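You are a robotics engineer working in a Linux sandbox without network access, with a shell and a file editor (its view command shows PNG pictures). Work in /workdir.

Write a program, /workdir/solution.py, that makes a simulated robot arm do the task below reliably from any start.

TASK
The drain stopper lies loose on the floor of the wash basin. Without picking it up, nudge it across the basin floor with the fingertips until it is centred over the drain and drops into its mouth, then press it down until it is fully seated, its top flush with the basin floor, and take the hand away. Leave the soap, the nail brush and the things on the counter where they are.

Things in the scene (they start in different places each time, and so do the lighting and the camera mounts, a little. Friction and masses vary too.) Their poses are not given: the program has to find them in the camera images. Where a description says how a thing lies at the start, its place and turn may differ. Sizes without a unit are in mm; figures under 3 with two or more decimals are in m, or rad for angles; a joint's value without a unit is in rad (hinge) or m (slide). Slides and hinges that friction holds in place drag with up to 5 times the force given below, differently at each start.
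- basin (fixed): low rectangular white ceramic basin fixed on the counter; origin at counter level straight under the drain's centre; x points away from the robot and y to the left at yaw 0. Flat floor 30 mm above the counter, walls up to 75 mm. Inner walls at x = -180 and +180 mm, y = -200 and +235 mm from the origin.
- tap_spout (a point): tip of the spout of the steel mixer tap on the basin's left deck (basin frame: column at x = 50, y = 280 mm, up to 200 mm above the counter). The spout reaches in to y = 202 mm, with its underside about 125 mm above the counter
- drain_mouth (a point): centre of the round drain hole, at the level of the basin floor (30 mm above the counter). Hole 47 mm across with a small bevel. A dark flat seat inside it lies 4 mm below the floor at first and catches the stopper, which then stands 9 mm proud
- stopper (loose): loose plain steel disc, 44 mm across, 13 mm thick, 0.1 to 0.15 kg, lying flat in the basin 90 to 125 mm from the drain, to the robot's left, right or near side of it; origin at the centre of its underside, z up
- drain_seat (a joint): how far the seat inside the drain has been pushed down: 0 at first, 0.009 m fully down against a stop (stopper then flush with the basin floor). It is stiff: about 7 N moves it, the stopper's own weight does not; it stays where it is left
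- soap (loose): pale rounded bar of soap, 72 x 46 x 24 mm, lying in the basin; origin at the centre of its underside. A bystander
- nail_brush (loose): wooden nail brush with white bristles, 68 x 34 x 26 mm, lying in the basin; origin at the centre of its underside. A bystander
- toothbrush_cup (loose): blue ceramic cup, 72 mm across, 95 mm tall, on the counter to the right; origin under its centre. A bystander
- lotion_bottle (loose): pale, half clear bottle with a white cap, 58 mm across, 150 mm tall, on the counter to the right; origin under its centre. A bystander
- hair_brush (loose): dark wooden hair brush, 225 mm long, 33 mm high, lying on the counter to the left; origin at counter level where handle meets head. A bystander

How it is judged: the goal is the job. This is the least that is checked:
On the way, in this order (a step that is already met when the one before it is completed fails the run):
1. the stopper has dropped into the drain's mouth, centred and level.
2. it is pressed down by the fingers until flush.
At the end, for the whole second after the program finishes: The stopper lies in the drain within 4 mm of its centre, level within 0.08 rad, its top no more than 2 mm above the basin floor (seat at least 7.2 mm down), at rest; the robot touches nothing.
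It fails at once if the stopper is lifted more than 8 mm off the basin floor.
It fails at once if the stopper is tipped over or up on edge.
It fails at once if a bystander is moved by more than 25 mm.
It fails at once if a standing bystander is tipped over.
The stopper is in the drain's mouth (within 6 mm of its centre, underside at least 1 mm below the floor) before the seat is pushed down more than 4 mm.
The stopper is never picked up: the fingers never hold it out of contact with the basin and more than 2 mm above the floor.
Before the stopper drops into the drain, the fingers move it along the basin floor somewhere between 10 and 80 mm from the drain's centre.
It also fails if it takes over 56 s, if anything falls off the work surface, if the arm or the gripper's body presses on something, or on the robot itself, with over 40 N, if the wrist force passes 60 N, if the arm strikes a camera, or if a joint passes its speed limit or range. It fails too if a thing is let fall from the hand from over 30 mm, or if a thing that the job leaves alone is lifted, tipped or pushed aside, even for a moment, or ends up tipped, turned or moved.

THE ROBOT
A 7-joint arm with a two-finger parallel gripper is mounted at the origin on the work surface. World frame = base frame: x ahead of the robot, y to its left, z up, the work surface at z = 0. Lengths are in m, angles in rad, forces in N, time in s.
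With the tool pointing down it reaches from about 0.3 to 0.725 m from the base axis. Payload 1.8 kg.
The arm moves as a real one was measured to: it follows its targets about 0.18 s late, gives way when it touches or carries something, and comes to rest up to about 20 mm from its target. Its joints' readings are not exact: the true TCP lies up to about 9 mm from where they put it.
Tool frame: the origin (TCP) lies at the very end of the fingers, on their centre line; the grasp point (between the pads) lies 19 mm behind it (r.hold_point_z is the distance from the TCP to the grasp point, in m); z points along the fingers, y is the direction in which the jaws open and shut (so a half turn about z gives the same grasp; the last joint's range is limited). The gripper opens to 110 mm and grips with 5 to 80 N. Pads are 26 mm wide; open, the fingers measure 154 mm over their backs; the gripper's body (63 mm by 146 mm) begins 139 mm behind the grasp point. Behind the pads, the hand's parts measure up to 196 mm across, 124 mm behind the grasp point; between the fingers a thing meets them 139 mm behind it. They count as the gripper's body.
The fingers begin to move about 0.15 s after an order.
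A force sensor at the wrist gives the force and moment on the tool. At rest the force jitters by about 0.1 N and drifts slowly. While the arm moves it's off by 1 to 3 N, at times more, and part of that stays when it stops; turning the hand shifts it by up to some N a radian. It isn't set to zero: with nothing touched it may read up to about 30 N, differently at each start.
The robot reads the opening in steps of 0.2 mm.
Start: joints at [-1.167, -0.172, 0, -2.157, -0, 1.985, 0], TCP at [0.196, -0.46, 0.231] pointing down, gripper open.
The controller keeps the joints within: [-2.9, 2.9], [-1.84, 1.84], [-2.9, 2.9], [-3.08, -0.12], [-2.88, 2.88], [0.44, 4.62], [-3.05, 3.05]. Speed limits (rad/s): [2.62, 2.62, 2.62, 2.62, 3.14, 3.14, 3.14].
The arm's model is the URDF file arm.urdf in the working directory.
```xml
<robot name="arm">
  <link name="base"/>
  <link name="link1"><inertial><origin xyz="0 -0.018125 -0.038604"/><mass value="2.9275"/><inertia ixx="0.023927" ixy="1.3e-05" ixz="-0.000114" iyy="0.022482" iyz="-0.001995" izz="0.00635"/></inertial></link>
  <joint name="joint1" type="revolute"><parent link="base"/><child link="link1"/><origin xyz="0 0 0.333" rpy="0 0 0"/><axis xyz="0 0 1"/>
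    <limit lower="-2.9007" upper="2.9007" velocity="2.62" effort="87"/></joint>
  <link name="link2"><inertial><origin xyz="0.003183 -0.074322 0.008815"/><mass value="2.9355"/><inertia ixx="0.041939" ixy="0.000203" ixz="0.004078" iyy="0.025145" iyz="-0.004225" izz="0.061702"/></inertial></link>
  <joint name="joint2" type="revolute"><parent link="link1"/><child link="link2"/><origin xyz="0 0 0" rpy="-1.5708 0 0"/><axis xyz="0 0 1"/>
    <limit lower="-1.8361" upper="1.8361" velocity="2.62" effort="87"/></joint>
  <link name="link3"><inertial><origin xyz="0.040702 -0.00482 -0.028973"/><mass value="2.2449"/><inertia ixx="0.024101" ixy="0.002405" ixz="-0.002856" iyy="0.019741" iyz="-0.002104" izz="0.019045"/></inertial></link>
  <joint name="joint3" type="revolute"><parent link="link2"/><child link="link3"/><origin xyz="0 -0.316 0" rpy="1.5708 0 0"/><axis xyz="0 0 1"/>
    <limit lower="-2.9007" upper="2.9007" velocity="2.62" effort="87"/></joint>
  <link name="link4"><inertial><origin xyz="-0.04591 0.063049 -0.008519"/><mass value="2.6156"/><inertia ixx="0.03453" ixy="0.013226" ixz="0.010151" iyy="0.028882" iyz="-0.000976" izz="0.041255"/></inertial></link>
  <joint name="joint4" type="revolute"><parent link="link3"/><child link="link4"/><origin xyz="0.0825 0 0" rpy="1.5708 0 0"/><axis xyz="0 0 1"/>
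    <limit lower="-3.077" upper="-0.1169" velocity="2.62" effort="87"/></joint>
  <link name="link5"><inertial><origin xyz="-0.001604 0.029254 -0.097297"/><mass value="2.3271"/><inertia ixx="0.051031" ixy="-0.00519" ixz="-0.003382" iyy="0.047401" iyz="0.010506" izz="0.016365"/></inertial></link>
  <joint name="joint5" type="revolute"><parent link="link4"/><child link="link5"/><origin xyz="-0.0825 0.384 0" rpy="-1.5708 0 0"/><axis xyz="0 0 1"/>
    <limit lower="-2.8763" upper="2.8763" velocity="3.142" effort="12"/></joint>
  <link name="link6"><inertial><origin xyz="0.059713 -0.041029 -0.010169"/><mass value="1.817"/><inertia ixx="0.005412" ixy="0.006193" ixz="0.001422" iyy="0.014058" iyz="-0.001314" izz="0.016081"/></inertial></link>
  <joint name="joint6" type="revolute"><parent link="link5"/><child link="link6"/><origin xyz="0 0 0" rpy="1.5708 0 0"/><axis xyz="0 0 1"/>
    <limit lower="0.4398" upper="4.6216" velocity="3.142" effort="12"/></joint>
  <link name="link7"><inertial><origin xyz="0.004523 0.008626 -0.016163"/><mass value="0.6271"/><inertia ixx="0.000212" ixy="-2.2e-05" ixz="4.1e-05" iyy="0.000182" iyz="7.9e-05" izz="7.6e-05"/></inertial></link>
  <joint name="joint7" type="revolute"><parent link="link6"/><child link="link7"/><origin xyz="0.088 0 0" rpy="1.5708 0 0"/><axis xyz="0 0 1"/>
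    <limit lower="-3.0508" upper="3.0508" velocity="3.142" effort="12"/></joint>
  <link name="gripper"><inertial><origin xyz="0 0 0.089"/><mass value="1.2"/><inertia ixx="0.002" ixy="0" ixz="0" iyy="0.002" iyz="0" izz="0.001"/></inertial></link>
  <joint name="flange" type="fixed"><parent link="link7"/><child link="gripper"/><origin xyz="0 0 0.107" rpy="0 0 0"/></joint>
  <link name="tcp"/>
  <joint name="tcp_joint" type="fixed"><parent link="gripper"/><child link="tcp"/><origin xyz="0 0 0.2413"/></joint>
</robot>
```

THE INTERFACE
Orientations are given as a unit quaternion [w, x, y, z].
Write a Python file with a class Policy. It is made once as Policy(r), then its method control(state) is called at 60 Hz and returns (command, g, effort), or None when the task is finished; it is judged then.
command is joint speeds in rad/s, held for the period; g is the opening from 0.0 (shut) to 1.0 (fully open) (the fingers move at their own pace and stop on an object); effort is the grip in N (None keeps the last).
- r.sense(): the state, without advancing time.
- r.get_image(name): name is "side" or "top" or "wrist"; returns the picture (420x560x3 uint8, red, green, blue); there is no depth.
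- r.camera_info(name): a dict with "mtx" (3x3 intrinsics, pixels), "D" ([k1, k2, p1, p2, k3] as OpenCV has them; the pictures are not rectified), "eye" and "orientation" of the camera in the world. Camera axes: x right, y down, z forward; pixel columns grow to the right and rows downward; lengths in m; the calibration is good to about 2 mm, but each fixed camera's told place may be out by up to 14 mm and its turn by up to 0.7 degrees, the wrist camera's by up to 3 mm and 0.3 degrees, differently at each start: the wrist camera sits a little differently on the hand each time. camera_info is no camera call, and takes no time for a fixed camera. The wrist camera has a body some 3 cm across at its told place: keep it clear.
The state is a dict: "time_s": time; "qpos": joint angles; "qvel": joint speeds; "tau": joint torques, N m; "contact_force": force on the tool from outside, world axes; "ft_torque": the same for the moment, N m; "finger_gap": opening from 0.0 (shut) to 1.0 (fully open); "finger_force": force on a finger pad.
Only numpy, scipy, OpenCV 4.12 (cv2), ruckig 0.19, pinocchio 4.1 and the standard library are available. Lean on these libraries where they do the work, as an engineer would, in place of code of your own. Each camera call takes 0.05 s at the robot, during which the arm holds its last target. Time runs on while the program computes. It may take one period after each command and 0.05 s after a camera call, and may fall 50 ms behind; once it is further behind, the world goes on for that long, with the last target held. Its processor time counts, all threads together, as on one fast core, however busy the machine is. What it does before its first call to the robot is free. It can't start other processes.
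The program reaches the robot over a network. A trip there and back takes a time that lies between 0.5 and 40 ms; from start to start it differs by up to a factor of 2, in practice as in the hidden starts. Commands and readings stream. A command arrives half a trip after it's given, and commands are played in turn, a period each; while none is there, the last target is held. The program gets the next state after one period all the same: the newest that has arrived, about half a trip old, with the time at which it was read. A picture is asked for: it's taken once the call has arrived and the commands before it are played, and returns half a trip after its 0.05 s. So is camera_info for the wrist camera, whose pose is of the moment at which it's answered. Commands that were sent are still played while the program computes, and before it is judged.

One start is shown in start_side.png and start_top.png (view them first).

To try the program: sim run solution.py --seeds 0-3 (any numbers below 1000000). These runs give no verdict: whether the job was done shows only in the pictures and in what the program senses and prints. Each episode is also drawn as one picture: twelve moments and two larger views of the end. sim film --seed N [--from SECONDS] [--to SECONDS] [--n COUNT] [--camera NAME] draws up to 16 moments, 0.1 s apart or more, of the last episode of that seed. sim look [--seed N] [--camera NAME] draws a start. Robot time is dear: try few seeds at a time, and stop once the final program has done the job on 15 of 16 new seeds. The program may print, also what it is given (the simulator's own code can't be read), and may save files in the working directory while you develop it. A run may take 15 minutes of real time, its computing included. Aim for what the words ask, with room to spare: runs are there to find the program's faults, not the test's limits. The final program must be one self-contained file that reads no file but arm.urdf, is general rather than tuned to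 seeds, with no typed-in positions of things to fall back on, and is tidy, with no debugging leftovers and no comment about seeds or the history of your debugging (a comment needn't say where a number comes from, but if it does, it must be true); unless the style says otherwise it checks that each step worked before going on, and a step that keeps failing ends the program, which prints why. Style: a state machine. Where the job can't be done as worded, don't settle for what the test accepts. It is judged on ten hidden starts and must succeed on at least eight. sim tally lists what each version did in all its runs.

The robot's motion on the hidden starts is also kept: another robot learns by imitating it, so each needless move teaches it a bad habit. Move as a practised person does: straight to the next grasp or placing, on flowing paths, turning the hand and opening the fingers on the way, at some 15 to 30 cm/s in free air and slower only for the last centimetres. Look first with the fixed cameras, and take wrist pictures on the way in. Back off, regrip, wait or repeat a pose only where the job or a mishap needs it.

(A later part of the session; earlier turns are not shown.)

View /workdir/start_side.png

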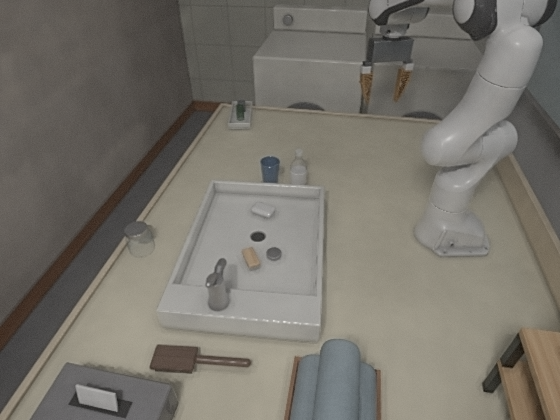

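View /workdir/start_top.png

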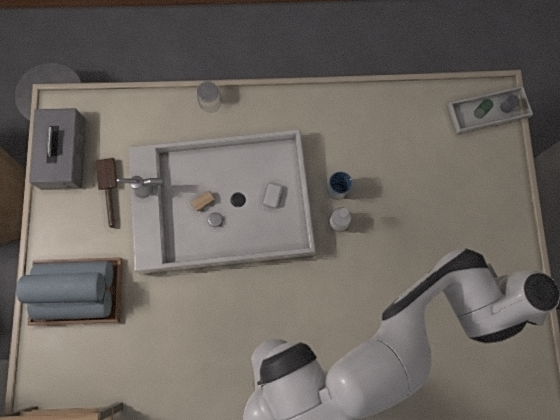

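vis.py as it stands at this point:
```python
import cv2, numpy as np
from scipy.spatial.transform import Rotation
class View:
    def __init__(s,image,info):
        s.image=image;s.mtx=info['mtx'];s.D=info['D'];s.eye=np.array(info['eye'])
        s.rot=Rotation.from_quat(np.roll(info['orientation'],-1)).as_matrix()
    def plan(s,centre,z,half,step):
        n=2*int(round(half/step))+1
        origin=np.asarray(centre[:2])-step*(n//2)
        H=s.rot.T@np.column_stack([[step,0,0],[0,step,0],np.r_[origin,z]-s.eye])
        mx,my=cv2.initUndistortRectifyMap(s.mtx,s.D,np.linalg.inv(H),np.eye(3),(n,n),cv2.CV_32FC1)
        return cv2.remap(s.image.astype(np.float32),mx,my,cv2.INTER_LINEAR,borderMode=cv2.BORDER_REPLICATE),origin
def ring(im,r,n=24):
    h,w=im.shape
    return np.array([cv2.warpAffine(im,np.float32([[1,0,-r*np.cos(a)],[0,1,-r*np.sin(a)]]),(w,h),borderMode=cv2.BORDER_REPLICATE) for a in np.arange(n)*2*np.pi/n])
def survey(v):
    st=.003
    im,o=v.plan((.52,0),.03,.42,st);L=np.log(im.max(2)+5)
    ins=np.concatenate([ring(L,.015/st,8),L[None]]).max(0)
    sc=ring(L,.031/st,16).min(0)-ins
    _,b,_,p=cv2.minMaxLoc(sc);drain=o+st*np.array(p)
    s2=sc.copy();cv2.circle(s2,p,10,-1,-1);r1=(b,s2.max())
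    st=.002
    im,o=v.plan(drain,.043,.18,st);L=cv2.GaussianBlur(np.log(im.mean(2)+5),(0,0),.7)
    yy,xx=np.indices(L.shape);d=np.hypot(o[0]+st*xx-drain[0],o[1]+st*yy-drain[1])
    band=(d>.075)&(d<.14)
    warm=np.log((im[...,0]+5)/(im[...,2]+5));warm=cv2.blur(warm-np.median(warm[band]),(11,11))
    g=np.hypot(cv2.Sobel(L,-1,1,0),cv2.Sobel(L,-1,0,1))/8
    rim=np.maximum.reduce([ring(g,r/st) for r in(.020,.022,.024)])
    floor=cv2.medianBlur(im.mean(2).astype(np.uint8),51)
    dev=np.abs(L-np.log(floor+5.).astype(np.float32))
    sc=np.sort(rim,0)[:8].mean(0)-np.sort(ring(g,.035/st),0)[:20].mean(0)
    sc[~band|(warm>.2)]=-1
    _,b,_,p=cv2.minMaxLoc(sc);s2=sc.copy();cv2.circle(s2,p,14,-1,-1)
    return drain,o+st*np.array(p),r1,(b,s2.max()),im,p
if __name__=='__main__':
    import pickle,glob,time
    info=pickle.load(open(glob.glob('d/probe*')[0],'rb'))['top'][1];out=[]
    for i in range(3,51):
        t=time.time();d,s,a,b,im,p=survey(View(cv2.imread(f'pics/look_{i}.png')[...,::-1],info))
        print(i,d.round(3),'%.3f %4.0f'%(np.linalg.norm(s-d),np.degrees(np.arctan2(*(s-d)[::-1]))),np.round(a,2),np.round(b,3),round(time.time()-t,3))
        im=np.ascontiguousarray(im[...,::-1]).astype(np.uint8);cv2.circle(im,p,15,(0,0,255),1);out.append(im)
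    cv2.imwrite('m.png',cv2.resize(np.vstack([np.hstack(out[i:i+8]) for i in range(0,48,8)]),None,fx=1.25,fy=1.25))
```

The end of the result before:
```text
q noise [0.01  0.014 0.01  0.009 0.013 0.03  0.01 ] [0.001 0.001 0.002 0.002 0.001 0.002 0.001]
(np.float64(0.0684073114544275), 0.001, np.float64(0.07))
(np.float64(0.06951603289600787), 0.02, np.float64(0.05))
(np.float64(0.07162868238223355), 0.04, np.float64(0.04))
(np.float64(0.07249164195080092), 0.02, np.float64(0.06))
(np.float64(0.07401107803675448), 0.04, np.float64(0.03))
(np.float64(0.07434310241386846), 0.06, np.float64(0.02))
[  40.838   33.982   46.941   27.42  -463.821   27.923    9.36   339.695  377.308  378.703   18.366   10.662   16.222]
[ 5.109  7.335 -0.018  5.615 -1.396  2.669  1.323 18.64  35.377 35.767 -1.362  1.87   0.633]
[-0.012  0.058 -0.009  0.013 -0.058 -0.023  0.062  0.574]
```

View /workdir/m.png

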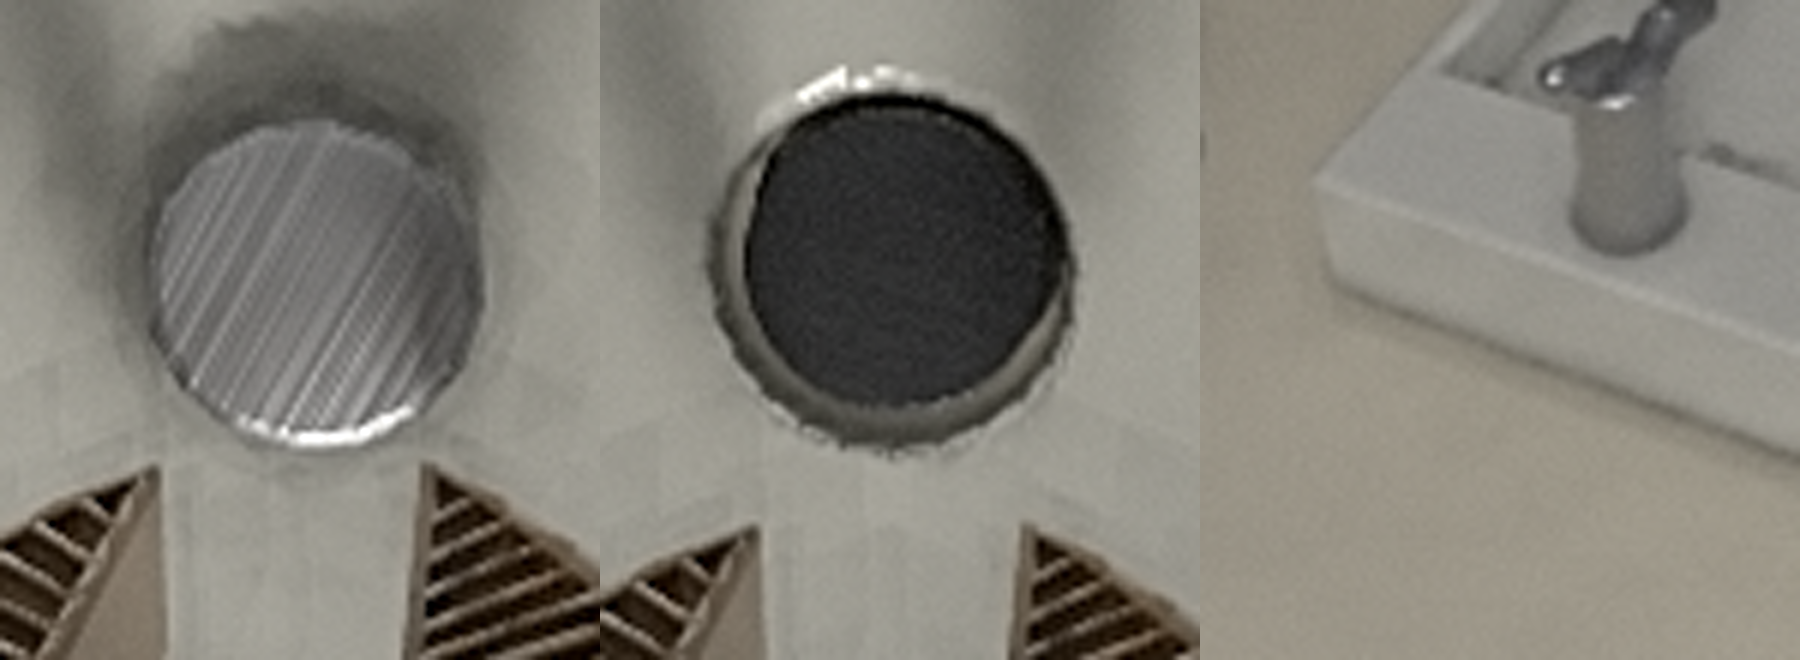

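```bash
cd /workdir; cat > solution.py <<'E'
"""Nudge the drain stopper into the drain with the fingertips and press it flush.

The top camera gives the layout of the basin and the wrist camera refines it on
the way in. The fingers, a little apart, land behind the stopper and form a
notch that steers it to the drain. They then step onto it and press it home.

A hand pose is (x, y, z, yaw, lean). Its point is the "nose", midway between the
front corners of the fingertips; the front is the wrist camera's side. Yaw is
the heading of the front, and lean tips the hand forward about the nose.
"""
import itertools
from collections import deque
from dataclasses import dataclass
from enum import Enum, auto

import cv2
import numpy as np
import pinocchio as pin
import ruckig
from scipy.interpolate import BPoly, CubicHermiteSpline, make_interp_spline
from scipy.ndimage import map_coordinates, maximum_filter, uniform_filter1d
from scipy.optimize import least_squares
from scipy.spatial.transform import Rotation

cv2.setNumThreads(1)

DT = 1 / 60
EXPOSURE = 0.05
LAST_RETRY_TIME = 40.0
MAX_RETRIES = 3

# The basin and its contents. Boxes are (centre, half size) in the basin's frame
# and outlines are (half size, corner radius).
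FLOOR_Z = 0.030
RIM_Z = 0.075
FLOOR_BOX = ((0.0, 0.0175), (0.180, 0.2175))
TAP_BOXES = (((0.05, 0.280, 0.135), (0.026, 0.026, 0.065)),
             ((0.05, 0.236, 0.148), (0.014, 0.046, 0.025)))
SEAT_DEPTH = 0.004
SEAT_TRAVEL = 0.009
STOPPER_RADIUS = 0.022
STOPPER_HEIGHT = 0.013
STOPPER_OUTLINE = ((STOPPER_RADIUS, STOPPER_RADIUS), STOPPER_RADIUS)
SOAP_OUTLINE = ((0.036, 0.023), 0.008)
BRUSH_OUTLINE = ((0.034, 0.017), 0.003)
BYSTANDER_HEIGHT = 0.026

# The hand and how it is used.
FULL_GAP = 0.110
PUSH_GAP = 0.030
PRESS_GAP = 0.010
GRIP_FORCE = 20.0
PAD_WIDTH = 0.026
NOTCH = np.sqrt(STOPPER_RADIUS ** 2 - (PUSH_GAP / 2) ** 2)  # nose to stopper centre
PUSH_HEIGHT = 0.005
HEIGHT_DOUBT = 0.013  # how far the floor may be from where the joints put it
CENTRED = 0.003
FREE_SPEED = 0.30
PUSH_SPEED = 0.08
TOUCH_SPEED = 0.025
TOUCH_FORCE = 3.5
JAM_FORCE = 8.0
MAX_PRESS_FORCE = 46.0


class StepFailed(Exception):
    """A step did not have its intended result."""


# ------------------------------------------------------------------ geometry

def direction(angle):
    return np.stack([np.cos(angle), np.sin(angle)], axis=-1)


def turn(angle):
    return np.column_stack([direction(angle), direction(angle + np.pi / 2)])


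def heading(vector):
    return np.arctan2(vector[..., 1], vector[..., 0])


def length(vector):
    return np.linalg.norm(vector, axis=-1)


def wrap(angle):
    return (angle + np.pi) % (2 * np.pi) - np.pi


def ease(u):
    u = np.clip(u, 0, 1)
    return u * u * (3 - 2 * u)


def bezier(points, count=200):
    return BPoly(np.array(points)[:, None], [0, 1])(np.linspace(0, 1, count))


def box_distance(points, half, corner=0.0):
    """Signed distance to a rounded box centred on the origin."""
    excess = np.abs(points) - np.asarray(half) + corner
    return length(np.maximum(excess, 0)) + np.minimum(excess.max(-1), 0) - corner


def grid(half, step):
    ticks = step * np.arange(-round(half / step), round(half / step) + 1)
    return np.stack(np.meshgrid(ticks, ticks), axis=-1)


def hand_rotation(pose):
    return pin.rpy.rpyToMatrix(np.pi, pose[4], pose[3])


@dataclass
class Footprint:
    """A bystander's outline, placed relative to the drain."""
    centre: np.ndarray
    yaw: float
    outline: tuple

    def distance(self, points):
        return box_distance((points - self.centre) @ turn(self.yaw), *self.outline)


@dataclass
class Scene:
    drain: np.ndarray
    yaw: float
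    stopper: np.ndarray
    bystanders: tuple
    floor: float = FLOOR_Z


def wall_distance(points, basin_yaw):
    """Distance inward from the walls, for points relative to the drain."""
    return -box_distance(points @ turn(basin_yaw) - FLOOR_BOX[0], FLOOR_BOX[1])


# -------------------------------------------------------------------- vision

def camera_pose(info):
    rotation = Rotation.from_quat(np.roll(info["orientation"], -1)).as_matrix()
    return pin.SE3(rotation, np.array(info["eye"], float))


class View:
    """A picture with the lens and the pose of the camera that took it."""

    def __init__(self, image, info, pose):
        self.image = image.astype(np.float32)
        self.lens = np.array(info["mtx"], float), np.array(info["D"], float)
        self.pose = pose

    def project(self, points):
        local = (points.reshape(-1, 3) - self.pose.translation) @ self.pose.rotation
        pixels, _ = cv2.projectPoints(local, np.zeros(3), np.zeros(3), *self.lens)
        return pixels.reshape(points.shape[:-1] + (2,))

    def shows(self, centre, z, radius):
        ring = centre + radius * direction(np.arange(8) * np.pi / 4)
        pixels = self.project(np.column_stack([ring, np.full(8, z)]))
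        return bool(np.all((pixels > 0) & (pixels < self.image.shape[1::-1])))

    def plan(self, centre, z, half, step):
        """The picture resampled on grid(half, step) in the level plane at z."""
        size = 2 * round(half / step) + 1
        corner = np.append(centre - step * (size // 2), z) - self.pose.translation
        rays = self.pose.rotation.T @ np.column_stack([[step, 0, 0], [0, step, 0], corner])
        maps = cv2.initUndistortRectifyMap(*self.lens, np.linalg.inv(rays), np.eye(3),
                                           (size, size), cv2.CV_32FC1)
        return cv2.remap(self.image, *maps, cv2.INTER_LINEAR, borderMode=cv2.BORDER_REPLICATE)


def brightness(image):
    return np.log(cv2.cvtColor(image, cv2.COLOR_RGB2GRAY) + 5)


def sample(plan, points, step):
    """Values of a plan at points given relative to its centre."""
    index = points / step + len(plan) // 2
    return map_coordinates(plan, [index[..., 1], index[..., 0]], order=1, mode="nearest")


def edge_field(plan):
    """Edge directions as doubled-angle vectors that saturate with contrast."""
    smooth = cv2.GaussianBlur(brightness(plan), (0, 0), 0.8)
    gx, gy = cv2.Sobel(smooth, -1, 1, 0) / 8, cv2.Sobel(smooth, -1, 0, 1) / 8
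    norm = gx * gx + gy * gy + 0.015 ** 2
    return (gx * gx - gy * gy) / norm, 2 * gx * gy / norm


def match_outline(field, step, outline, yaw=0.0):
    """How well, up to 1, the edges follow the outline centred on each cell."""
    distance = box_distance(grid(np.hypot(*outline[0]) + 2 * step, step) @ turn(yaw), *outline)
    angle = 2 * np.arctan2(*np.gradient(distance))
    weight = np.exp(-0.5 * (distance / step) ** 2)
    weight /= weight.sum()
    return (cv2.filter2D(field[0], -1, weight * np.cos(angle))
            + cv2.filter2D(field[1], -1, weight * np.sin(angle)))


def peaks(score, count):
    cells = np.argwhere(score == maximum_filter(score, 9))
    return [tuple(cell) for cell in cells[np.argsort(-score[tuple(cells.T)])[:count]]]


def find_drain(view, near, reach, floor):
    """Centre of the dark seat in its bright surround, or None."""
    step, z = 0.003, floor - SEAT_DEPTH
    light = brightness(view.plan(near, z, reach + 0.036, step))
    radius = length(grid(0.036, step))
    surround = cv2.erode(light, (np.abs(radius - 0.032) < step / 2).astype(np.uint8))
    inside = cv2.dilate(light, (radius < 0.016).astype(np.uint8))
    contrast = cv2.GaussianBlur(surround - inside, (0, 0), 1)
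    if contrast.max() < 0.25:
        return None
    centre = near + grid(reach + 0.036, step)[peaks(contrast, 1)[0]]

    step = 0.0005
    light = brightness(view.plan(centre, z, 0.036, step))
    rays, radii = direction(np.arange(48) * np.pi / 24), np.arange(0.010, 0.035, step / 2)
    profiles = sample(light, rays[:, None] * radii[:, None], step)
    level = 0.6 * np.median(profiles[:, 0]) + 0.4 * np.median(profiles[:, -1])
    rim = rays * radii[(profiles > level).argmax(axis=1), None]
    circle = least_squares(lambda c: length(rim - c[:2]) - c[2], [0, 0, STOPPER_RADIUS],
                           loss="soft_l1", f_scale=step)
    return centre + circle.x[:2]


def find_stopper(view, near, reach, top):
    """Centre of the stopper's top face in a wrist picture, or None."""
    step, half = 0.001, reach + 0.03
    plan, cells = view.plan(near, top, half, step), grid(half, step)
    score = match_outline(edge_field(plan), step, STOPPER_OUTLINE)
    light = brightness(plan)
    like_seat = cv2.blur(light, (25, 25)) < np.percentile(light, 80) - 0.8
    best = peaks(np.where((length(cells) > reach) | like_seat, -1, score), 1)[0]
    if score[best] < 0.35:
        return None
    patch = tuple(slice(i - 2, i + 3) for i in best)
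    weight = np.maximum(score[patch] - 0.85 * score[best], 0)
    return near + np.tensordot(weight, cells[patch], 2) / weight.sum()


def find_basin_yaw(view, drain):
    """The yaw at which the four walls lie best along straight edges."""
    step = 0.002
    field = edge_field(view.plan(drain, RIM_Z, 0.33, step))
    along, out = np.meshgrid(np.linspace(-0.16, 0.16, 40), np.arange(-0.004, 0.019, step))
    yaws = np.arange(-0.7, 0.7, 0.01)
    turns = np.array([turn(yaw).T for yaw in yaws])[:, None]
    score = np.zeros(len(yaws))
    for axis, side in itertools.product((0, 1), (-1, 1)):
        across = FLOOR_BOX[0][axis] + side * (FLOOR_BOX[1][axis] + out)
        lines = np.stack((along, across) if axis else (across, along), axis=-1) @ turns
        edges = np.stack([sample(part, lines, step).mean(-1) for part in field], axis=-1)
        score += (edges * direction(2 * yaws + axis * np.pi)[:, None]).sum(-1).max(-1)
    return yaws[score.argmax()]


def find_brush(plan, cells, inside):
    """The nail brush is the largest wood-coloured patch in the basin."""
    warmth = cv2.blur(np.log((plan[..., 0] + 5) / (plan[..., 2] + 5)), (3, 3))
    wooden = inside & (warmth > np.median(warmth[inside]) + 0.2)
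    count, labels, stats, _ = cv2.connectedComponentsWithStats(wooden.astype(np.uint8))
    if count < 2:
        raise StepFailed("the top camera does not show the nail brush")
    points = cells[labels == 1 + stats[1:, cv2.CC_STAT_AREA].argmax()]
    long_axis = np.linalg.eigh(np.cov(points.T))[1][:, 1]
    return Footprint(points.mean(0), heading(long_axis), BRUSH_OUTLINE)


def find_scene(view):
    """The basin and its contents, searched for all over the arm's reach ahead."""
    drain = find_drain(view, np.array([0.52, 0.0]), 0.36, FLOOR_Z)
    if drain is None:
        raise StepFailed("the top camera does not show the drain")
    yaw = find_basin_yaw(view, drain)
    step, half = 0.002, 0.28
    cells = grid(half, step)
    room = wall_distance(cells, yaw)

    def plan(height):
        return view.plan(drain, FLOOR_Z + height, half, step)

    brush = find_brush(plan(0.024), cells, room > 0.005)
    free = (brush.distance(cells) > 0.016) & (length(cells) > 0.03) & (room > 0.022)
    field, angles = edge_field(plan(0.018)), np.arange(12) * np.pi / 12
    turned = np.array([match_outline(field, step, SOAP_OUTLINE, a) for a in angles])
    # The walls and their shadows imitate the soap's straight sides.
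    soap_score = np.where(free, turned.max(0) - 0.2 * (room < 0.045), -1)
    disc_score = np.where(free, match_outline(edge_field(plan(0.011)), step, STOPPER_OUTLINE), -1)

    # An end of the soap resembles the stopper, so take the best pair that lies apart.
    pairs = []
    for bar, disc in itertools.product(peaks(soap_score, 5), peaks(disc_score, 5)):
        soap = Footprint(cells[bar], angles[turned[:, bar[0], bar[1]].argmax()], SOAP_OUTLINE)
        if soap.distance(cells[disc]) > 0.016 and disc_score[disc] > 0.35:
            pairs.append((soap_score[bar] + disc_score[disc], soap, cells[disc]))
    if not pairs:
        raise StepFailed("the top camera does not show the stopper")
    _, soap, stopper = max(pairs, key=lambda pair: pair[0])
    return Scene(drain, yaw, drain + stopper, (soap, brush))


def calibrate_mount(view, gap):
    """Shift the wrist camera's pose on the hand until the fingers' edges match."""
    # Silhouette of each pad: across its tip, then up its rear edge.
    edges = []
    for side in (-1, 1):
        y = side * (gap / 2 + 0.0005)
        corners = np.array([[0, y, 0], [-PAD_WIDTH, y, 0], [-PAD_WIDTH, y, -0.04]])[::side]
        edges += [np.linspace(a, b, 14)[1:-1] for a, b in zip(corners, corners[1:])]
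    pixels = view.project(np.array(edges))
    outward = direction(heading(pixels[:, -1] - pixels[:, 0]) + np.pi / 2)[:, None]
    shifts = np.pad(grid(0.005, 0.00025).reshape(-1, 2), ((0, 0), (0, 1)))
    moved = pixels + (view.project(shifts) - view.project(np.zeros(3)))[:, None, None]
    blue = np.log(view.image[..., 2] + 5)
    outer, inner = (map_coordinates(blue, [p[..., 1], p[..., 0]], order=1)
                    for p in (moved + outward, moved - outward))
    best = np.tanh(3 * (outer - inner)).mean((1, 2)).argmax()
    return pin.SE3(view.pose.rotation, view.pose.translation - shifts[best])


# ------------------------------------------------------------------ planning

@dataclass
class Stroke:
    """One way of pushing the stopper to the drain."""
    yaw: float
    lean: float      # at the landing; the hand straightens as it pushes
    bow: float       # sideways bulge of the stopper's path
    standoff: float  # from the fingers to the stopper's centre at the landing

    @property
    def gap(self):
        """Fingers that land close behind the stopper open wider to clear it."""
        chord = 2 * np.sqrt(max((STOPPER_RADIUS + 0.007) ** 2 - self.standoff ** 2, 0))
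        return max(PUSH_GAP, chord)

    def landing(self, scene):
        back = self.standoff + STOPPER_HEIGHT * np.tan(self.lean)
        return np.r_[scene.stopper - back * direction(self.yaw), scene.floor, self.yaw, self.lean]

    def track(self, scene, count):
        """The path of the stopper's centre."""
        side = direction(heading(scene.drain - scene.stopper) + np.pi / 2)
        middle = (scene.stopper + scene.drain) / 2 + 2 * self.bow * side
        return bezier([scene.stopper, middle, scene.drain], count)

    def poses(self, scene, count):
        """The hand's poses with the stopper in the notch between the fingers."""
        lean = self.lean * (1 - ease(np.linspace(0, 1.2, count)))
        back = NOTCH + (STOPPER_HEIGHT - PUSH_HEIGHT) * np.tan(lean)
        nose = self.track(scene, count) - np.outer(back, direction(self.yaw))
        return np.column_stack([nose, np.tile([scene.floor + PUSH_HEIGHT, self.yaw], (count, 1)), lean])


def hand_points(gap):
    """Points on the outside of the fingers and the body, relative to the nose."""
    layers = [(up, PAD_WIDTH / 2, gap / 2 + 0.002 + 0.3 * up)
              for up in (0, 0.013, 0.026, 0.045, 0.07, 0.09, 0.105)]
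    layers += [(0.12, 0.022, gap / 2 + 0.05)]
    layers += [(up, 0.034, 0.098) for up in (0.14, 0.16, 0.18)]
    return np.array([(x - PAD_WIDTH / 2, y, -up) for up, depth, width in layers
                     for x in (-depth, depth)
                     for y in np.linspace(-width, width, 2 + int(width / 0.012))])


def stroke_clearances(stroke, scene):
    """Least distances to the walls, the bystanders, the tap and the limits of reach."""
    poses = np.vstack([stroke.landing(scene), stroke.poses(scene, 9)])
    rotations = np.array([hand_rotation(pose) for pose in poses])
    points = hand_points(stroke.gap) @ rotations.transpose(0, 2, 1) + poses[:, None, :3]
    flat, z = points[..., :2] - scene.drain, points[..., 2] - scene.floor + FLOOR_Z
    walls = wall_distance(flat[z < RIM_Z + 0.01], scene.yaw).min()
    low, track = flat[z < FLOOR_Z + BYSTANDER_HEIGHT + 0.006], stroke.track(scene, 25) - scene.drain
    bystanders = min(min(thing.distance(low).min(), thing.distance(track).min() - STOPPER_RADIUS)
                     for thing in scene.bystanders)
    local = np.dstack([flat @ turn(scene.yaw), z])
    tap = min(box_distance(local - centre, half).min() for centre, half in TAP_BOXES)
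    wrist = length(poses[:, :2] + (rotations @ [-PAD_WIDTH / 2, 0, -0.348])[:, :2])
    return np.array([walls, bystanders, tap, min(wrist.min() - 0.29, 0.78 - wrist.max())])


def plan_stroke(scene):
    """The plainest stroke that leaves enough room all round."""
    wanted = np.array([0.010, 0.018, 0.015, 0.020])
    options = np.array(list(itertools.product(
        (0, -0.15, 0.15, -0.33, 0.33), (0, 0.15, 0.3, 0.45, 0.6),
        (0, -0.007, 0.007, -0.014, 0.014), (0, 0.003, 0.006, 0.009))))
    efforts = np.abs(options) @ [4, 5, 100, 300]
    straight, azimuth = heading(scene.drain - scene.stopper), heading(scene.drain)
    best_cost, best = np.inf, None
    for index in np.argsort(efforts):
        if efforts[index] >= best_cost:
            break
        skew, lean, bow, closer = options[index]
        if abs(skew) + np.arctan2(4 * abs(bow), length(scene.drain - scene.stopper)) > 0.5:
            continue  # the stopper could roll out of the notch
        stroke = Stroke(azimuth + wrap(straight + skew - azimuth), lean, bow, 0.026 - closer)
        if max(abs(stroke.yaw - azimuth), abs(stroke.yaw - heading(stroke.landing(scene)))) > 2.9:
            continue  # too near the end of the last joint's range
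        clearances = stroke_clearances(stroke, scene)
        cost = efforts[index] + 20 * np.sum(np.maximum(1 - clearances / wanted, 0) ** 2)
        if clearances.min() > 0 and cost < best_cost:
            best_cost, best = cost, stroke
    if best is None:
        raise StepFailed("there is no clear way to push the stopper to the drain")
    return best


def distance_left(path):
    steps = length(np.diff(path[:, :3], axis=0))
    return np.append(np.cumsum(steps[::-1])[::-1], 0)


def timed(path, speed, acceleration=0.7):
    """A pose per period along a path, from rest to rest, under a speed limit per point."""
    change = np.diff(path, axis=0)
    steps = np.max([length(change[:, :3]), 0.16 * np.abs(change[:, 3]),
                    0.2 * np.abs(change[:, 4])], axis=0) + 1e-9
    along = np.append(0, np.cumsum(steps))
    limit = np.array(np.broadcast_to(speed, along.shape))
    limit[[0, -1]] = 0
    limit = np.sqrt((limit ** 2 + 2 * acceleration * np.abs(along - along[:, None])).min(1))
    times = np.append(0, np.cumsum(2 * steps / (limit[1:] + limit[:-1])))
    ticks = np.clip(np.arange(-4 * DT, times[-1] + 5 * DT, DT), 0, times[-1])
    progress = CubicHermiteSpline(times, along, limit)(ticks)
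    return uniform_filter1d(make_interp_spline(along, path, k=1)(progress), 9, axis=0, mode="nearest")


class Correction:
    """A level offset to a path that glides to each new value it is aimed at."""

    def __init__(self):
        self.generator = ruckig.Ruckig(2, DT)
        self.input, self.output = ruckig.InputParameter(2), ruckig.OutputParameter(2)
        self.input.max_velocity = [0.1] * 2
        self.input.max_acceleration = [0.5] * 2
        self.input.max_jerk = [4.0] * 2
        self.input.current_position = [0.0] * 2
        self.aim(np.zeros(2))

    def aim(self, offset):
        self.input.target_position = offset.tolist()

    def step(self):
        self.generator.update(self.input, self.output)
        self.output.pass_to_input(self.input)
        return np.pad(self.output.new_position, (0, 3))


# ----------------------------------------------------------------------- arm

class Arm:
    """Makes the soft, lagging arm follow hand poses and bear down with a force.

    The arm is modelled as springs and dampers, at the joints and at the flange,
    that pull it to a delayed target against friction. The target is set ahead
    by the stretch that the model calls for, and feedback removes the rest.
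    """
    JOINT_STIFFNESS = np.diag([40.0, 30, 50, 25, 35, 25, 10])
    JOINT_DAMPING = np.diag([4.0, 6, 5, 5, 3, 2, 1])
    FLANGE_STIFFNESS = np.diag([400.0, 400, 400, 15, 15, 15])
    FLANGE_DAMPING = np.diag([37.0, 37, 37, 2, 2, 2])
    FRICTION = np.array([0.8, 0.9, 0.8, 0.8, 0.7, 0.75, 0.33])
    DELAY = 0.08
    LAG = 0.12
    GAIN = 0.5
    INTEGRAL_GAIN = 3.0

    def __init__(self, state):
        self.model = pin.buildModelFromUrdf("arm.urdf")
        tcp = self.model.frames[self.model.getFrameId("tcp")]
        placement = tcp.placement * pin.SE3(np.eye(3), np.array([PAD_WIDTH / 2, 0, 0]))
        self.nose_id = self.model.addFrame(
            pin.Frame("nose", tcp.parentJoint, placement, pin.FrameType.OP_FRAME))
        self.flange_id = self.model.getFrameId("gripper")
        self.data = self.model.createData()

        self.joints = np.array(state["qpos"], float)
        self.target, self.expected = self.joints.copy(), self.joints.copy()
        self.speeds, self.stretch, self.integral = np.zeros((3, 7))
        self.sent = deque([(state["time_s"], self.joints)], maxlen=30)
        self.forces = deque(maxlen=30)
        self.state = state
        self.read(state)
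        self.pose = np.r_[self.position, heading(self.nose(self.joints).rotation[:, 0]), 0]
        self.gap = FULL_GAP
        self.down_force = 0.0

    def nose(self, joints):
        pin.forwardKinematics(self.model, self.data, joints)
        return pin.updateFramePlacement(self.model, self.data, self.nose_id).copy()

    def jacobian(self, joints, frame):
        return pin.computeFrameJacobian(self.model, self.data, joints, frame, pin.LOCAL_WORLD_ALIGNED)

    def read(self, state):
        """Take in a reading, and work out where the arm should be by its time."""
        elapsed = state["time_s"] - self.state["time_s"]
        moment = state["time_s"] - elapsed / 2 - self.DELAY
        times, targets = zip(*self.sent)
        delayed = np.array([np.interp(moment, times, joint) for joint in np.transpose(targets)])
        self.expected += (delayed - self.expected) * (1 - np.exp(-elapsed / self.LAG))
        self.state = state
        joints = np.array(state["qpos"], float)
        self.position = self.nose(joints).translation.copy()
        self.velocity = self.jacobian(joints, self.nose_id)[:3] @ state["qvel"]
        self.forces.append(np.array(state["contact_force"], float))

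    def force(self, periods=3):
        """The wrist's reading, averaged over the latest periods."""
        return np.mean(list(self.forces)[-periods:], axis=0)

    def solve(self, pose):
        """Joint angles for a pose near the last one, with the third joint kept still."""
        joints = self.joints.copy()
        for _ in range(2):
            nose = self.nose(joints)
            error = np.r_[pose[:3] - nose.translation, pin.log3(hand_rotation(pose) @ nose.rotation.T)]
            jacobian = self.jacobian(joints, self.nose_id)
            jacobian[:, 2] = 0
            joints += jacobian.T @ np.linalg.solve(jacobian @ jacobian.T + 1e-5 * np.eye(6), error)
        return np.clip(joints, self.model.lowerPositionLimit + 0.04, self.model.upperPositionLimit - 0.04)

    def command(self):
        """Joint speeds for this period."""
        joints = self.solve(self.pose)
        speeds = (joints - self.joints) / DT
        accelerations = np.clip((speeds - self.speeds) / DT, -4, 4)
        self.joints, self.speeds = joints, speeds
        self.sent.append((self.state["time_s"], joints + self.LAG * speeds))

        flange = self.jacobian(joints, self.flange_id)
        stiffness = self.JOINT_STIFFNESS + flange.T @ self.FLANGE_STIFFNESS @ flange
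        damping = self.JOINT_DAMPING + flange.T @ self.FLANGE_DAMPING @ flange
        error = self.expected - self.state["qpos"]
        torque = (pin.crba(self.model, self.data, joints) @ accelerations + damping @ speeds
                  + self.FRICTION * np.tanh(speeds / 0.015 + error / 0.02)
                  - self.jacobian(joints, self.nose_id)[2] * self.down_force)
        self.integral = np.clip(self.integral + self.INTEGRAL_GAIN * DT * error, -0.05, 0.05)
        self.stretch += 0.5 * (np.linalg.solve(stiffness, torque) - self.stretch)
        target = joints + self.stretch + self.GAIN * error + self.integral
        target = np.clip(target, self.model.lowerPositionLimit + 0.01, self.model.upperPositionLimit - 0.01)
        limit = 0.8 * self.model.velocityLimit
        command = np.clip((target - self.target) / DT, -limit, limit)
        self.target += command * DT
        return command


# ------------------------------------------------------------- state machine

class State(Enum):
    SURVEY = auto()
    APPROACH = auto()
    PUSH = auto()
    CHECK_DROP = auto()
    STEP_ON = auto()
    PRESS = auto()
    WITHDRAW = auto()
    RECOVER = auto()
    GIVE_UP = auto()
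    DONE = auto()


class Policy:
    """Each state is a generator that yields once a period and returns the next
    state, or raises StepFailed when its check does not pass."""

    def __init__(self, r):
        self.robot = r
        self.arm = Arm(r.sense())
        self.wrist_info = r.camera_info("wrist")
        self.mount = self.scene = None
        self.unloaded = self.contact_z = None
        self.retries = 0
        self.handlers = {
            State.SURVEY: self.survey, State.APPROACH: self.approach, State.PUSH: self.push,
            State.CHECK_DROP: self.check_drop, State.STEP_ON: self.step_on,
            State.PRESS: self.press, State.WITHDRAW: self.withdraw,
            State.RECOVER: self.recover, State.GIVE_UP: self.give_up}
        self.state, self.activity = State.SURVEY, None

    def control(self, state):
        self.arm.read(state)
        while self.state is not State.DONE:
            self.activity = self.activity or self.handlers[self.state]()
            try:
                next(self.activity)
                return self.arm.command(), self.arm.gap / FULL_GAP, GRIP_FORCE
            except StopIteration as finished:
                self.state, self.activity = finished.value, None
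            except StepFailed as failure:
                self.state, self.activity = self.after_failure(failure), None
        return None

    def after_failure(self, failure):
        self.retries += 1
        if self.retries > MAX_RETRIES or self.arm.state["time_s"] > LAST_RETRY_TIME:
            print(f"Giving up in {self.state.name}: {failure}.")
            return State.GIVE_UP
        print(f"{self.state.name} failed: {failure}. Trying again.")
        return State.SURVEY if self.state is State.SURVEY else State.RECOVER

    # Shared actions.

    def wrist_view(self):
        """A wrist picture, posed by the joint readings before and after it."""
        before = self.arm.state
        image = self.robot.get_image("wrist")
        after = self.robot.sense()
        self.arm.read(after)
        span = max(after["time_s"] - before["time_s"], EXPOSURE)
        motion = CubicHermiteSpline([0, span], [before["qpos"], after["qpos"]],
                                    [before["qvel"], after["qvel"]])
        return View(image, self.wrist_info, self.arm.nose(motion(span - EXPOSURE)) * self.mount)

    def sight(self, reach, top=STOPPER_HEIGHT):
        """Find the stopper, and the drain if it is in full view, near where they are expected."""
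        scene, view = self.scene, self.wrist_view()
        drain = None
        if length(scene.stopper - scene.drain) > 0.045 and view.shows(scene.drain, scene.floor, 0.03):
            drain = find_drain(view, scene.drain, reach, scene.floor)
        return find_stopper(view, scene.stopper, reach, scene.floor + top), drain

    def follow(self, path, speed):
        for self.arm.pose in timed(path, speed):
            yield

    def rise(self, height):
        """Draw the hand back along the fingers until the nose is this high above the floor."""
        start = self.arm.pose
        climb = self.scene.floor + height - start[2]
        if climb > 0.001:
            axis = hand_rotation(start)[:, 2]
            yield from self.follow(bezier([start, start + np.pad(axis * climb / axis[2], (0, 2))]), FREE_SPEED)

    def touching(self):
        return self.arm.force(2)[2] - self.arm.force(30)[2] > TOUCH_FORCE

    # States.

    def survey(self):
        """Find the things from above, and the fingertips in the wrist picture."""
        arm, info = self.arm, self.robot.camera_info("top")
        self.scene = find_scene(View(self.robot.get_image("top"), info, camera_pose(info)))
        told = arm.nose(arm.joints).inverse() * camera_pose(self.wrist_info)
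        self.mount = calibrate_mount(View(self.robot.get_image("wrist"), self.wrist_info, told),
                                     arm.state["finger_gap"] * FULL_GAP)
        yield
        return State.APPROACH

    def approach(self):
        """Swing over the basin and come down behind the stopper until the floor is felt."""
        arm, scene = self.arm, self.scene
        self.stroke = plan_stroke(scene)
        start, landing = arm.pose, self.stroke.landing(scene)
        axis = hand_rotation(landing)[:, 2]
        corner = landing[:3] + axis * (start[2] - landing[2]) / axis[2]
        curve = bezier([start[:3], corner, corner, (corner + landing[:3]) / 2, landing[:3]])
        curve = np.vstack([curve, np.linspace(curve[-1], curve[-1] - [0, 0, 2 * HEIGHT_DOUBT], 20)[1:]])
        covered = distance_left(curve)[0] - distance_left(curve)
        turned = ease(covered / covered[np.argmax(curve[:, 2] < RIM_Z + 0.05)])
        path = np.column_stack([curve, start[3:] + np.outer(turned, landing[3:] - start[3:])])
        speed = np.interp(curve[:, 2] - scene.floor, [0.010, 0.04, 0.10, 0.18],
                          [TOUCH_SPEED, 0.11, 0.17, FREE_SPEED])

        arm.gap = self.stroke.gap
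        planned, correction = scene.stopper, Correction()
        looks = [(0.165, 0.045), (0.075, 0.012)]  # height above the floor, search radius
        for pose in timed(path, speed):
            height = arm.position[2] - scene.floor
            if looks and height < looks[0][0]:
                stopper, drain = self.sight(looks.pop(0)[1])
                if stopper is None:
                    raise StepFailed("the wrist camera does not show the stopper")
                scene.drain = scene.drain + stopper - scene.stopper if drain is None else drain
                scene.stopper = stopper
                correction.aim(stopper - planned)
            if not looks and self.touching():
                if height > HEIGHT_DOUBT:
                    raise StepFailed("the fingers met something above the floor")
                scene.floor = arm.position[2]
                return State.PUSH
            arm.pose = pose + correction.step()
            yield
        raise StepFailed("the fingers did not find the floor")

    def push(self):
        """Skim over the floor with the stopper in the notch, checking it short of the drain."""
        arm, scene = self.arm, self.scene
        arm.gap = PUSH_GAP
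        stroke = self.stroke.poses(scene, 150)
        lifted = np.r_[arm.pose[:2], stroke[0, 2:]]
        path = np.vstack([bezier([arm.pose, lifted, stroke[0]], 30)[:-1], stroke])
        left = distance_left(path)
        speed = np.minimum(np.interp(left, [0.008, 0.05], [TOUCH_SPEED, PUSH_SPEED]),
                           np.interp(left[0] - left, [0.018, 0.035], [0.04, PUSH_SPEED]))

        ahead, unloaded = direction(self.stroke.yaw), arm.force(30)
        planned, correction, checked = scene.drain, Correction(), False
        for pose in timed(path, speed):
            notch = arm.position[:2] + NOTCH * ahead
            if not checked and length(scene.drain - notch) < 0.06:
                checked = True
                if (notch - scene.stopper) @ ahead > 0:
                    scene.stopper = notch
                stopper, drain = self.sight(0.012)
                if stopper is None:
                    raise StepFailed("the stopper is no longer in front of the fingers")
                if drain is not None:
                    scene.drain = drain
                    correction.aim(drain - planned)
            if length((arm.force() - unloaded)[:2]) > JAM_FORCE:
                arm.pose = np.r_[arm.position[:2], arm.pose[2:]]
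                break
            arm.pose = pose + correction.step()
            yield
        return State.CHECK_DROP

    def check_drop(self):
        """See that the stopper lies in the mouth, and nudge it on if it stopped short."""
        arm, scene = self.arm, self.scene
        ahead = direction(arm.pose[3])
        for _ in range(3):
            scene.stopper = arm.position[:2] + NOTCH * ahead
            stopper, _ = self.sight(0.012, SEAT_TRAVEL)
            if stopper is None:
                raise StepFailed("the stopper is no longer in front of the fingers")
            scene.stopper, miss = stopper, scene.drain - stopper
            if length(miss) < CENTRED:
                return State.STEP_ON
            if length(miss) > 0.015 or miss @ ahead < 0.5 * length(miss):
                break
            goal = np.r_[scene.drain - NOTCH * ahead, arm.pose[2:]]
            yield from self.follow(bezier([arm.pose, goal + np.pad(miss / 2, (0, 3))]), TOUCH_SPEED)
        raise StepFailed("the stopper has not dropped into the drain")

    def step_on(self):
        """Arc up from behind the stopper and down onto its middle, narrowing the fingers."""
        arm, scene = self.arm, self.scene
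        top = scene.floor + SEAT_TRAVEL
        ahead = direction(arm.pose[3])
        behind = arm.pose[:2] - 0.006 * ahead
        over = (scene.stopper + scene.drain) / 2 + PAD_WIDTH / 2 * ahead
        via = [(behind, arm.pose[2]), (behind, top + 0.022), (over, top + 0.022),
               (over, top + 0.012), (over, top + 0.003)]
        arc = bezier([arm.pose] + [np.r_[xy, z, arm.pose[3], 0] for xy, z in via])
        path = np.vstack([arc, np.linspace(arc[-1], arc[-1] - [0, 0, 0.02, 0, 0], 20)[1:]])
        speed = np.interp(distance_left(path), [0.02, 0.04, 0.1], [TOUCH_SPEED, 0.09, 0.15])
        for pose in timed(path, speed, acceleration=0.4):
            if arm.position[2] > top:
                arm.gap = PRESS_GAP
            if length(arm.position[:2] - over) < 0.006 and self.touching():
                return State.PRESS
            arm.pose = pose
            yield
        raise StepFailed("the fingers did not find the stopper's top")

    def press(self):
        """Bear down until the stopper is level with the floor and more force moves it no further."""
        arm, scene = self.arm, self.scene
        unloaded = np.median(arm.forces, axis=0)[2]
        lowest, moving_force = arm.position[2], 0.0
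        arm.down_force = TOUCH_FORCE
        for _ in range(round(5 / DT)):
            force = arm.force()[2] - unloaded
            if arm.position[2] < lowest - 0.0005:
                lowest, moving_force = arm.position[2], arm.down_force
            at_stop = lowest < scene.floor + 0.003 and arm.down_force > moving_force + 8
            if at_stop or force > MAX_PRESS_FORCE:
                break
            arm.down_force += 35 * DT * np.clip(1 + arm.velocity[2] / TOUCH_SPEED, -1, 1)
            arm.pose[2] += 0.2 * (arm.position[2] - arm.pose[2])
            yield
        while arm.down_force > 0:
            arm.down_force = max(arm.down_force - 120 * DT, 0)
            yield
        proud = arm.position[2] - scene.floor
        if abs(proud) > 0.003:
            raise StepFailed(f"the stopper's top is {1000 * proud:+.1f} mm from flush")
        return State.WITHDRAW

    def withdraw(self):
        """Lift the hand out of the basin and see that the stopper stayed in the drain."""
        yield from self.rise(0.09)
        stopper, _ = self.sight(0.015, 0.0)
        if stopper is None or length(stopper - self.scene.drain) > 0.008:
            raise StepFailed("the stopper is not seen in the drain")
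        print("The stopper is seated.")
        return State.DONE

    def recover(self):
        """Rise, find the stopper again and carry on from where it lies."""
        scene = self.scene
        yield from self.rise(0.14)
        stopper, drain = self.sight(0.08)
        if stopper is None:
            raise StepFailed("the stopper cannot be found again")
        scene.stopper = stopper
        if drain is not None:
            scene.drain = drain
        return State.STEP_ON if length(scene.drain - stopper) < CENTRED else State.APPROACH

    def give_up(self):
        if self.scene is not None:
            yield from self.rise(0.14)
        return State.DONE
E
cat > t_top.py <<'E'
from solution import *
import pickle,glob,time
info=pickle.load(open(glob.glob('d/probe*')[0],'rb'))['top'][1];out=[];S={}
for seed in range(144):
    i={0:4,1:5,2:3}.get(seed,seed+3)
    v=View(cv2.imread(f'pics/look_{i}.png')[...,::-1],info,camera_pose(info))
    t=time.time();sc=find_scene(v);t1=time.time();S[seed]=sc
    try: st=plan_stroke(sc)
    except StepFailed as e: print(seed,e);st=None
    t2=time.time()
    im=np.ascontiguousarray(v.plan(sc.drain,.045,.23,.002)[...,::-1]).astype(np.uint8);P=grid(.23,.002)
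    im[abs(wall_distance(P,sc.yaw))<.001]=(255,0,0)
    for b in sc.bystanders: im[abs(b.distance(P)-.003)<.001]=(0,255,0)
    im[abs(length(P+sc.drain-sc.stopper)-.026)<.001]=(0,0,255)
    if st:
        sk=wrap(st.yaw-heading(sc.drain-sc.stopper))
        if abs(sk)>.01 or st.lean or st.bow or st.standoff<.026:print(seed,((sc.stopper-sc.drain)@turn(sc.yaw)*1e3).round(),'skew %.2f lean %.2f bow %.3f so %.3f'%(sk,st.lean,st.bow,st.standoff),(stroke_clearances(st,sc)*1e3).round(),'%.2f %.2f'%(t1-t,t2-t1))
    cv2.putText(im,str(seed),(5,20),0,.6,(255,255,255),2);out.append(cv2.resize(im,(124,124),interpolation=cv2.INTER_AREA))
cv2.imwrite('m.png',np.vstack([np.hstack(out[i:i+16]) for i in range(0,144,16)]));pickle.dump(S,open('d/scenes.pkl','wb'))
for p in sorted(glob.glob('d/probe*')):
    d=pickle.load(open(p,'rb'));a=Arm(d['st']);told=a.nose(a.joints).inverse()*camera_pose(d['wrist'][1])
    m=calibrate_mount(View(*d['wrist'],told),.11);print((m.translation-told.translation)*1e3,(View(*d['wrist'],m).project(np.array([[0,-.0555,0],[0,.0555,0]]))+.5)*4-[300,760])
E
python3 t_top.py
```

View /workdir/m.png

```text
0 [-44. 121.] skew 0.15 lean 0.00 bow 0.000 so 0.026 [ 54.  37.  13. 197.] 0.23 0.01
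3 [-129.   56.] skew 0.33 lean 0.00 bow 0.000 so 0.017 [  5.  34.  94. 164.] 0.20 0.21
5 [ 53. 116.] skew 0.00 lean 0.30 bow 0.000 so 0.026 [ 62.  59.  28. 142.] 0.20 0.02
6 [104.   5.] skew -0.15 lean 0.00 bow 0.000 so 0.026 [21. 40. 89. 91.] 0.20 0.00
7 [-120.   91.] skew -0.15 lean 0.30 bow 0.000 so 0.026 [  9.  29.  67. 176.] 0.19 0.03
8 [-39. 103.] skew 0.15 lean 0.00 bow 0.000 so 0.026 [ 72.  36.  15. 145.] 0.19 0.00
9 [114. -41.] skew 0.00 lean 0.15 bow 0.000 so 0.026 [10. 50. 96. 90.] 0.21 0.01
10 [ -3. 104.] skew -0.15 lean 0.00 bow 0.000 so 0.026 [ 76.  51.  18. 125.] 0.21 0.00
11 [-128. -106.] skew 0.15 lean 0.45 bow 0.014 so 0.026 [  2.  11. 161. 218.] 0.20 0.35
13 there is no clear way to push the stopper to the drain
14 [-55. 146.] skew 0.00 lean 0.15 bow -0.014 so 0.026 [ 32.  18.  15. 123.] 0.19 0.04
15 [-41. 103.] skew 0.15 lean 0.00 bow 0.000 so 0.026 [ 72.  48.  17. 236.] 0.20 0.00
18 [-133.  -38.] skew -0.33 lean 0.00 bow 0.000 so 0.017 [  3.  28.  96. 133.] 0.20 0.22
22 [ -1. 144.] skew 0.00 lean 0.30 bow 0.000 so 0.026 [ 36.  43.  13. 164.] 0.20 0.02
27 [112. -58.] skew 0.00 lean 0.15 bow 0.000 so 0.026 [ 12.  37. 101. 125.] 0.20 0.00
32 [-47. 168.] skew -0.33 lean 0.45 bow 0.000 so 0.026 [ 10.  42.  14. 157.] 0.20 0.12
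34 [-39. 132.] skew 0.00 lean 0.45 bow 0.000 so 0.026 [ 45.  45.  17. 224.] 0.19 0.04
36 [-117.   40.] skew 0.33 lean 0.00 bow 0.000 so 0.026 [ 11.  35.  97. 103.] 0.19 0.01
37 [-25. 165.] skew 0.00 lean 0.60 bow 0.000 so 0.026 [ 12.  58.  18. 225.] 0.20 0.08
39 [ 49. 130.] skew 0.00 lean 0.30 bow 0.000 so 0.026 [ 48.  44.  19. 213.] 0.19 0.02
44 [-121.   93.] skew -0.15 lean 0.30 bow 0.000 so 0.026 [  8.  27.  67. 201.] 0.19 0.04
47 [116. -90.] skew 0.00 lean 0.15 bow 0.000 so 0.026 [  9.  44. 110. 141.] 0.20 0.01
49 [-20. 137.] skew -0.15 lean 0.30 bow 0.000 so 0.026 [ 43.  66.  20. 195.] 0.20 0.03
51 [-98. 129.] skew 0.15 lean 0.00 bow -0.014 so 0.026 [ 23.  13.  57. 150.] 0.21 0.10
58 [ -8. 150.] skew 0.00 lean 0.45 bow 0.000 so 0.026 [ 29.  32.  22. 201.] 0.19 0.04
63 [-23.  90.] skew -0.15 lean 0.00 bow 0.000 so 0.026 [ 91.  61.  19. 212.] 0.20 0.00
64 [-110.   73.] skew 0.15 lean 0.00 bow 0.000 so 0.026 [ 10.  17.  80. 121.] 0.21 0.00
66 [-76. 185.] skew -0.33 lean 0.30 bow -0.007 so 0.017 [  2.  32.  13. 164.] 0.20 0.35
68 [  1. 128.] skew -0.15 lean 0.15 bow 0.000 so 0.026 [ 51.  47.  14. 209.] 0.20 0.01
69 [-112.   63.] skew 0.00 lean 0.00 bow -0.014 so 0.026 [  8.  10.  85. 138.] 0.21 0.21
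70 [ -85. -122.] skew -0.00 lean 0.00 bow 0.007 so 0.026 [ 18.  15. 172. 215.] 0.20 0.01
73 [-115.  -69.] skew 0.00 lean 0.15 bow 0.000 so 0.026 [  9.  36. 132. 172.] 0.20 0.01
74 [  34. -143.] skew -0.15 lean 0.00 bow 0.000 so 0.017 [ 10.  44. 179. 128.] 0.19 0.08
80 [-72.  96.] skew 0.00 lean 0.00 bow -0.014 so 0.026 [ 53.  12.  45. 209.] 0.19 0.08
Traceback (most recent call last):
  File "/workdir/t_top.py", line 7, in <module>
    t=time.time();sc=find_scene(v);t1=time.time();S[seed]=sc
                     ~~~~~~~~~~^^^
  File "/workdir/solution.py", line 279, in find_scene
    raise StepFailed("the top camera does not show the drain")
solution.StepFailed: the top camera does not show the drain
```

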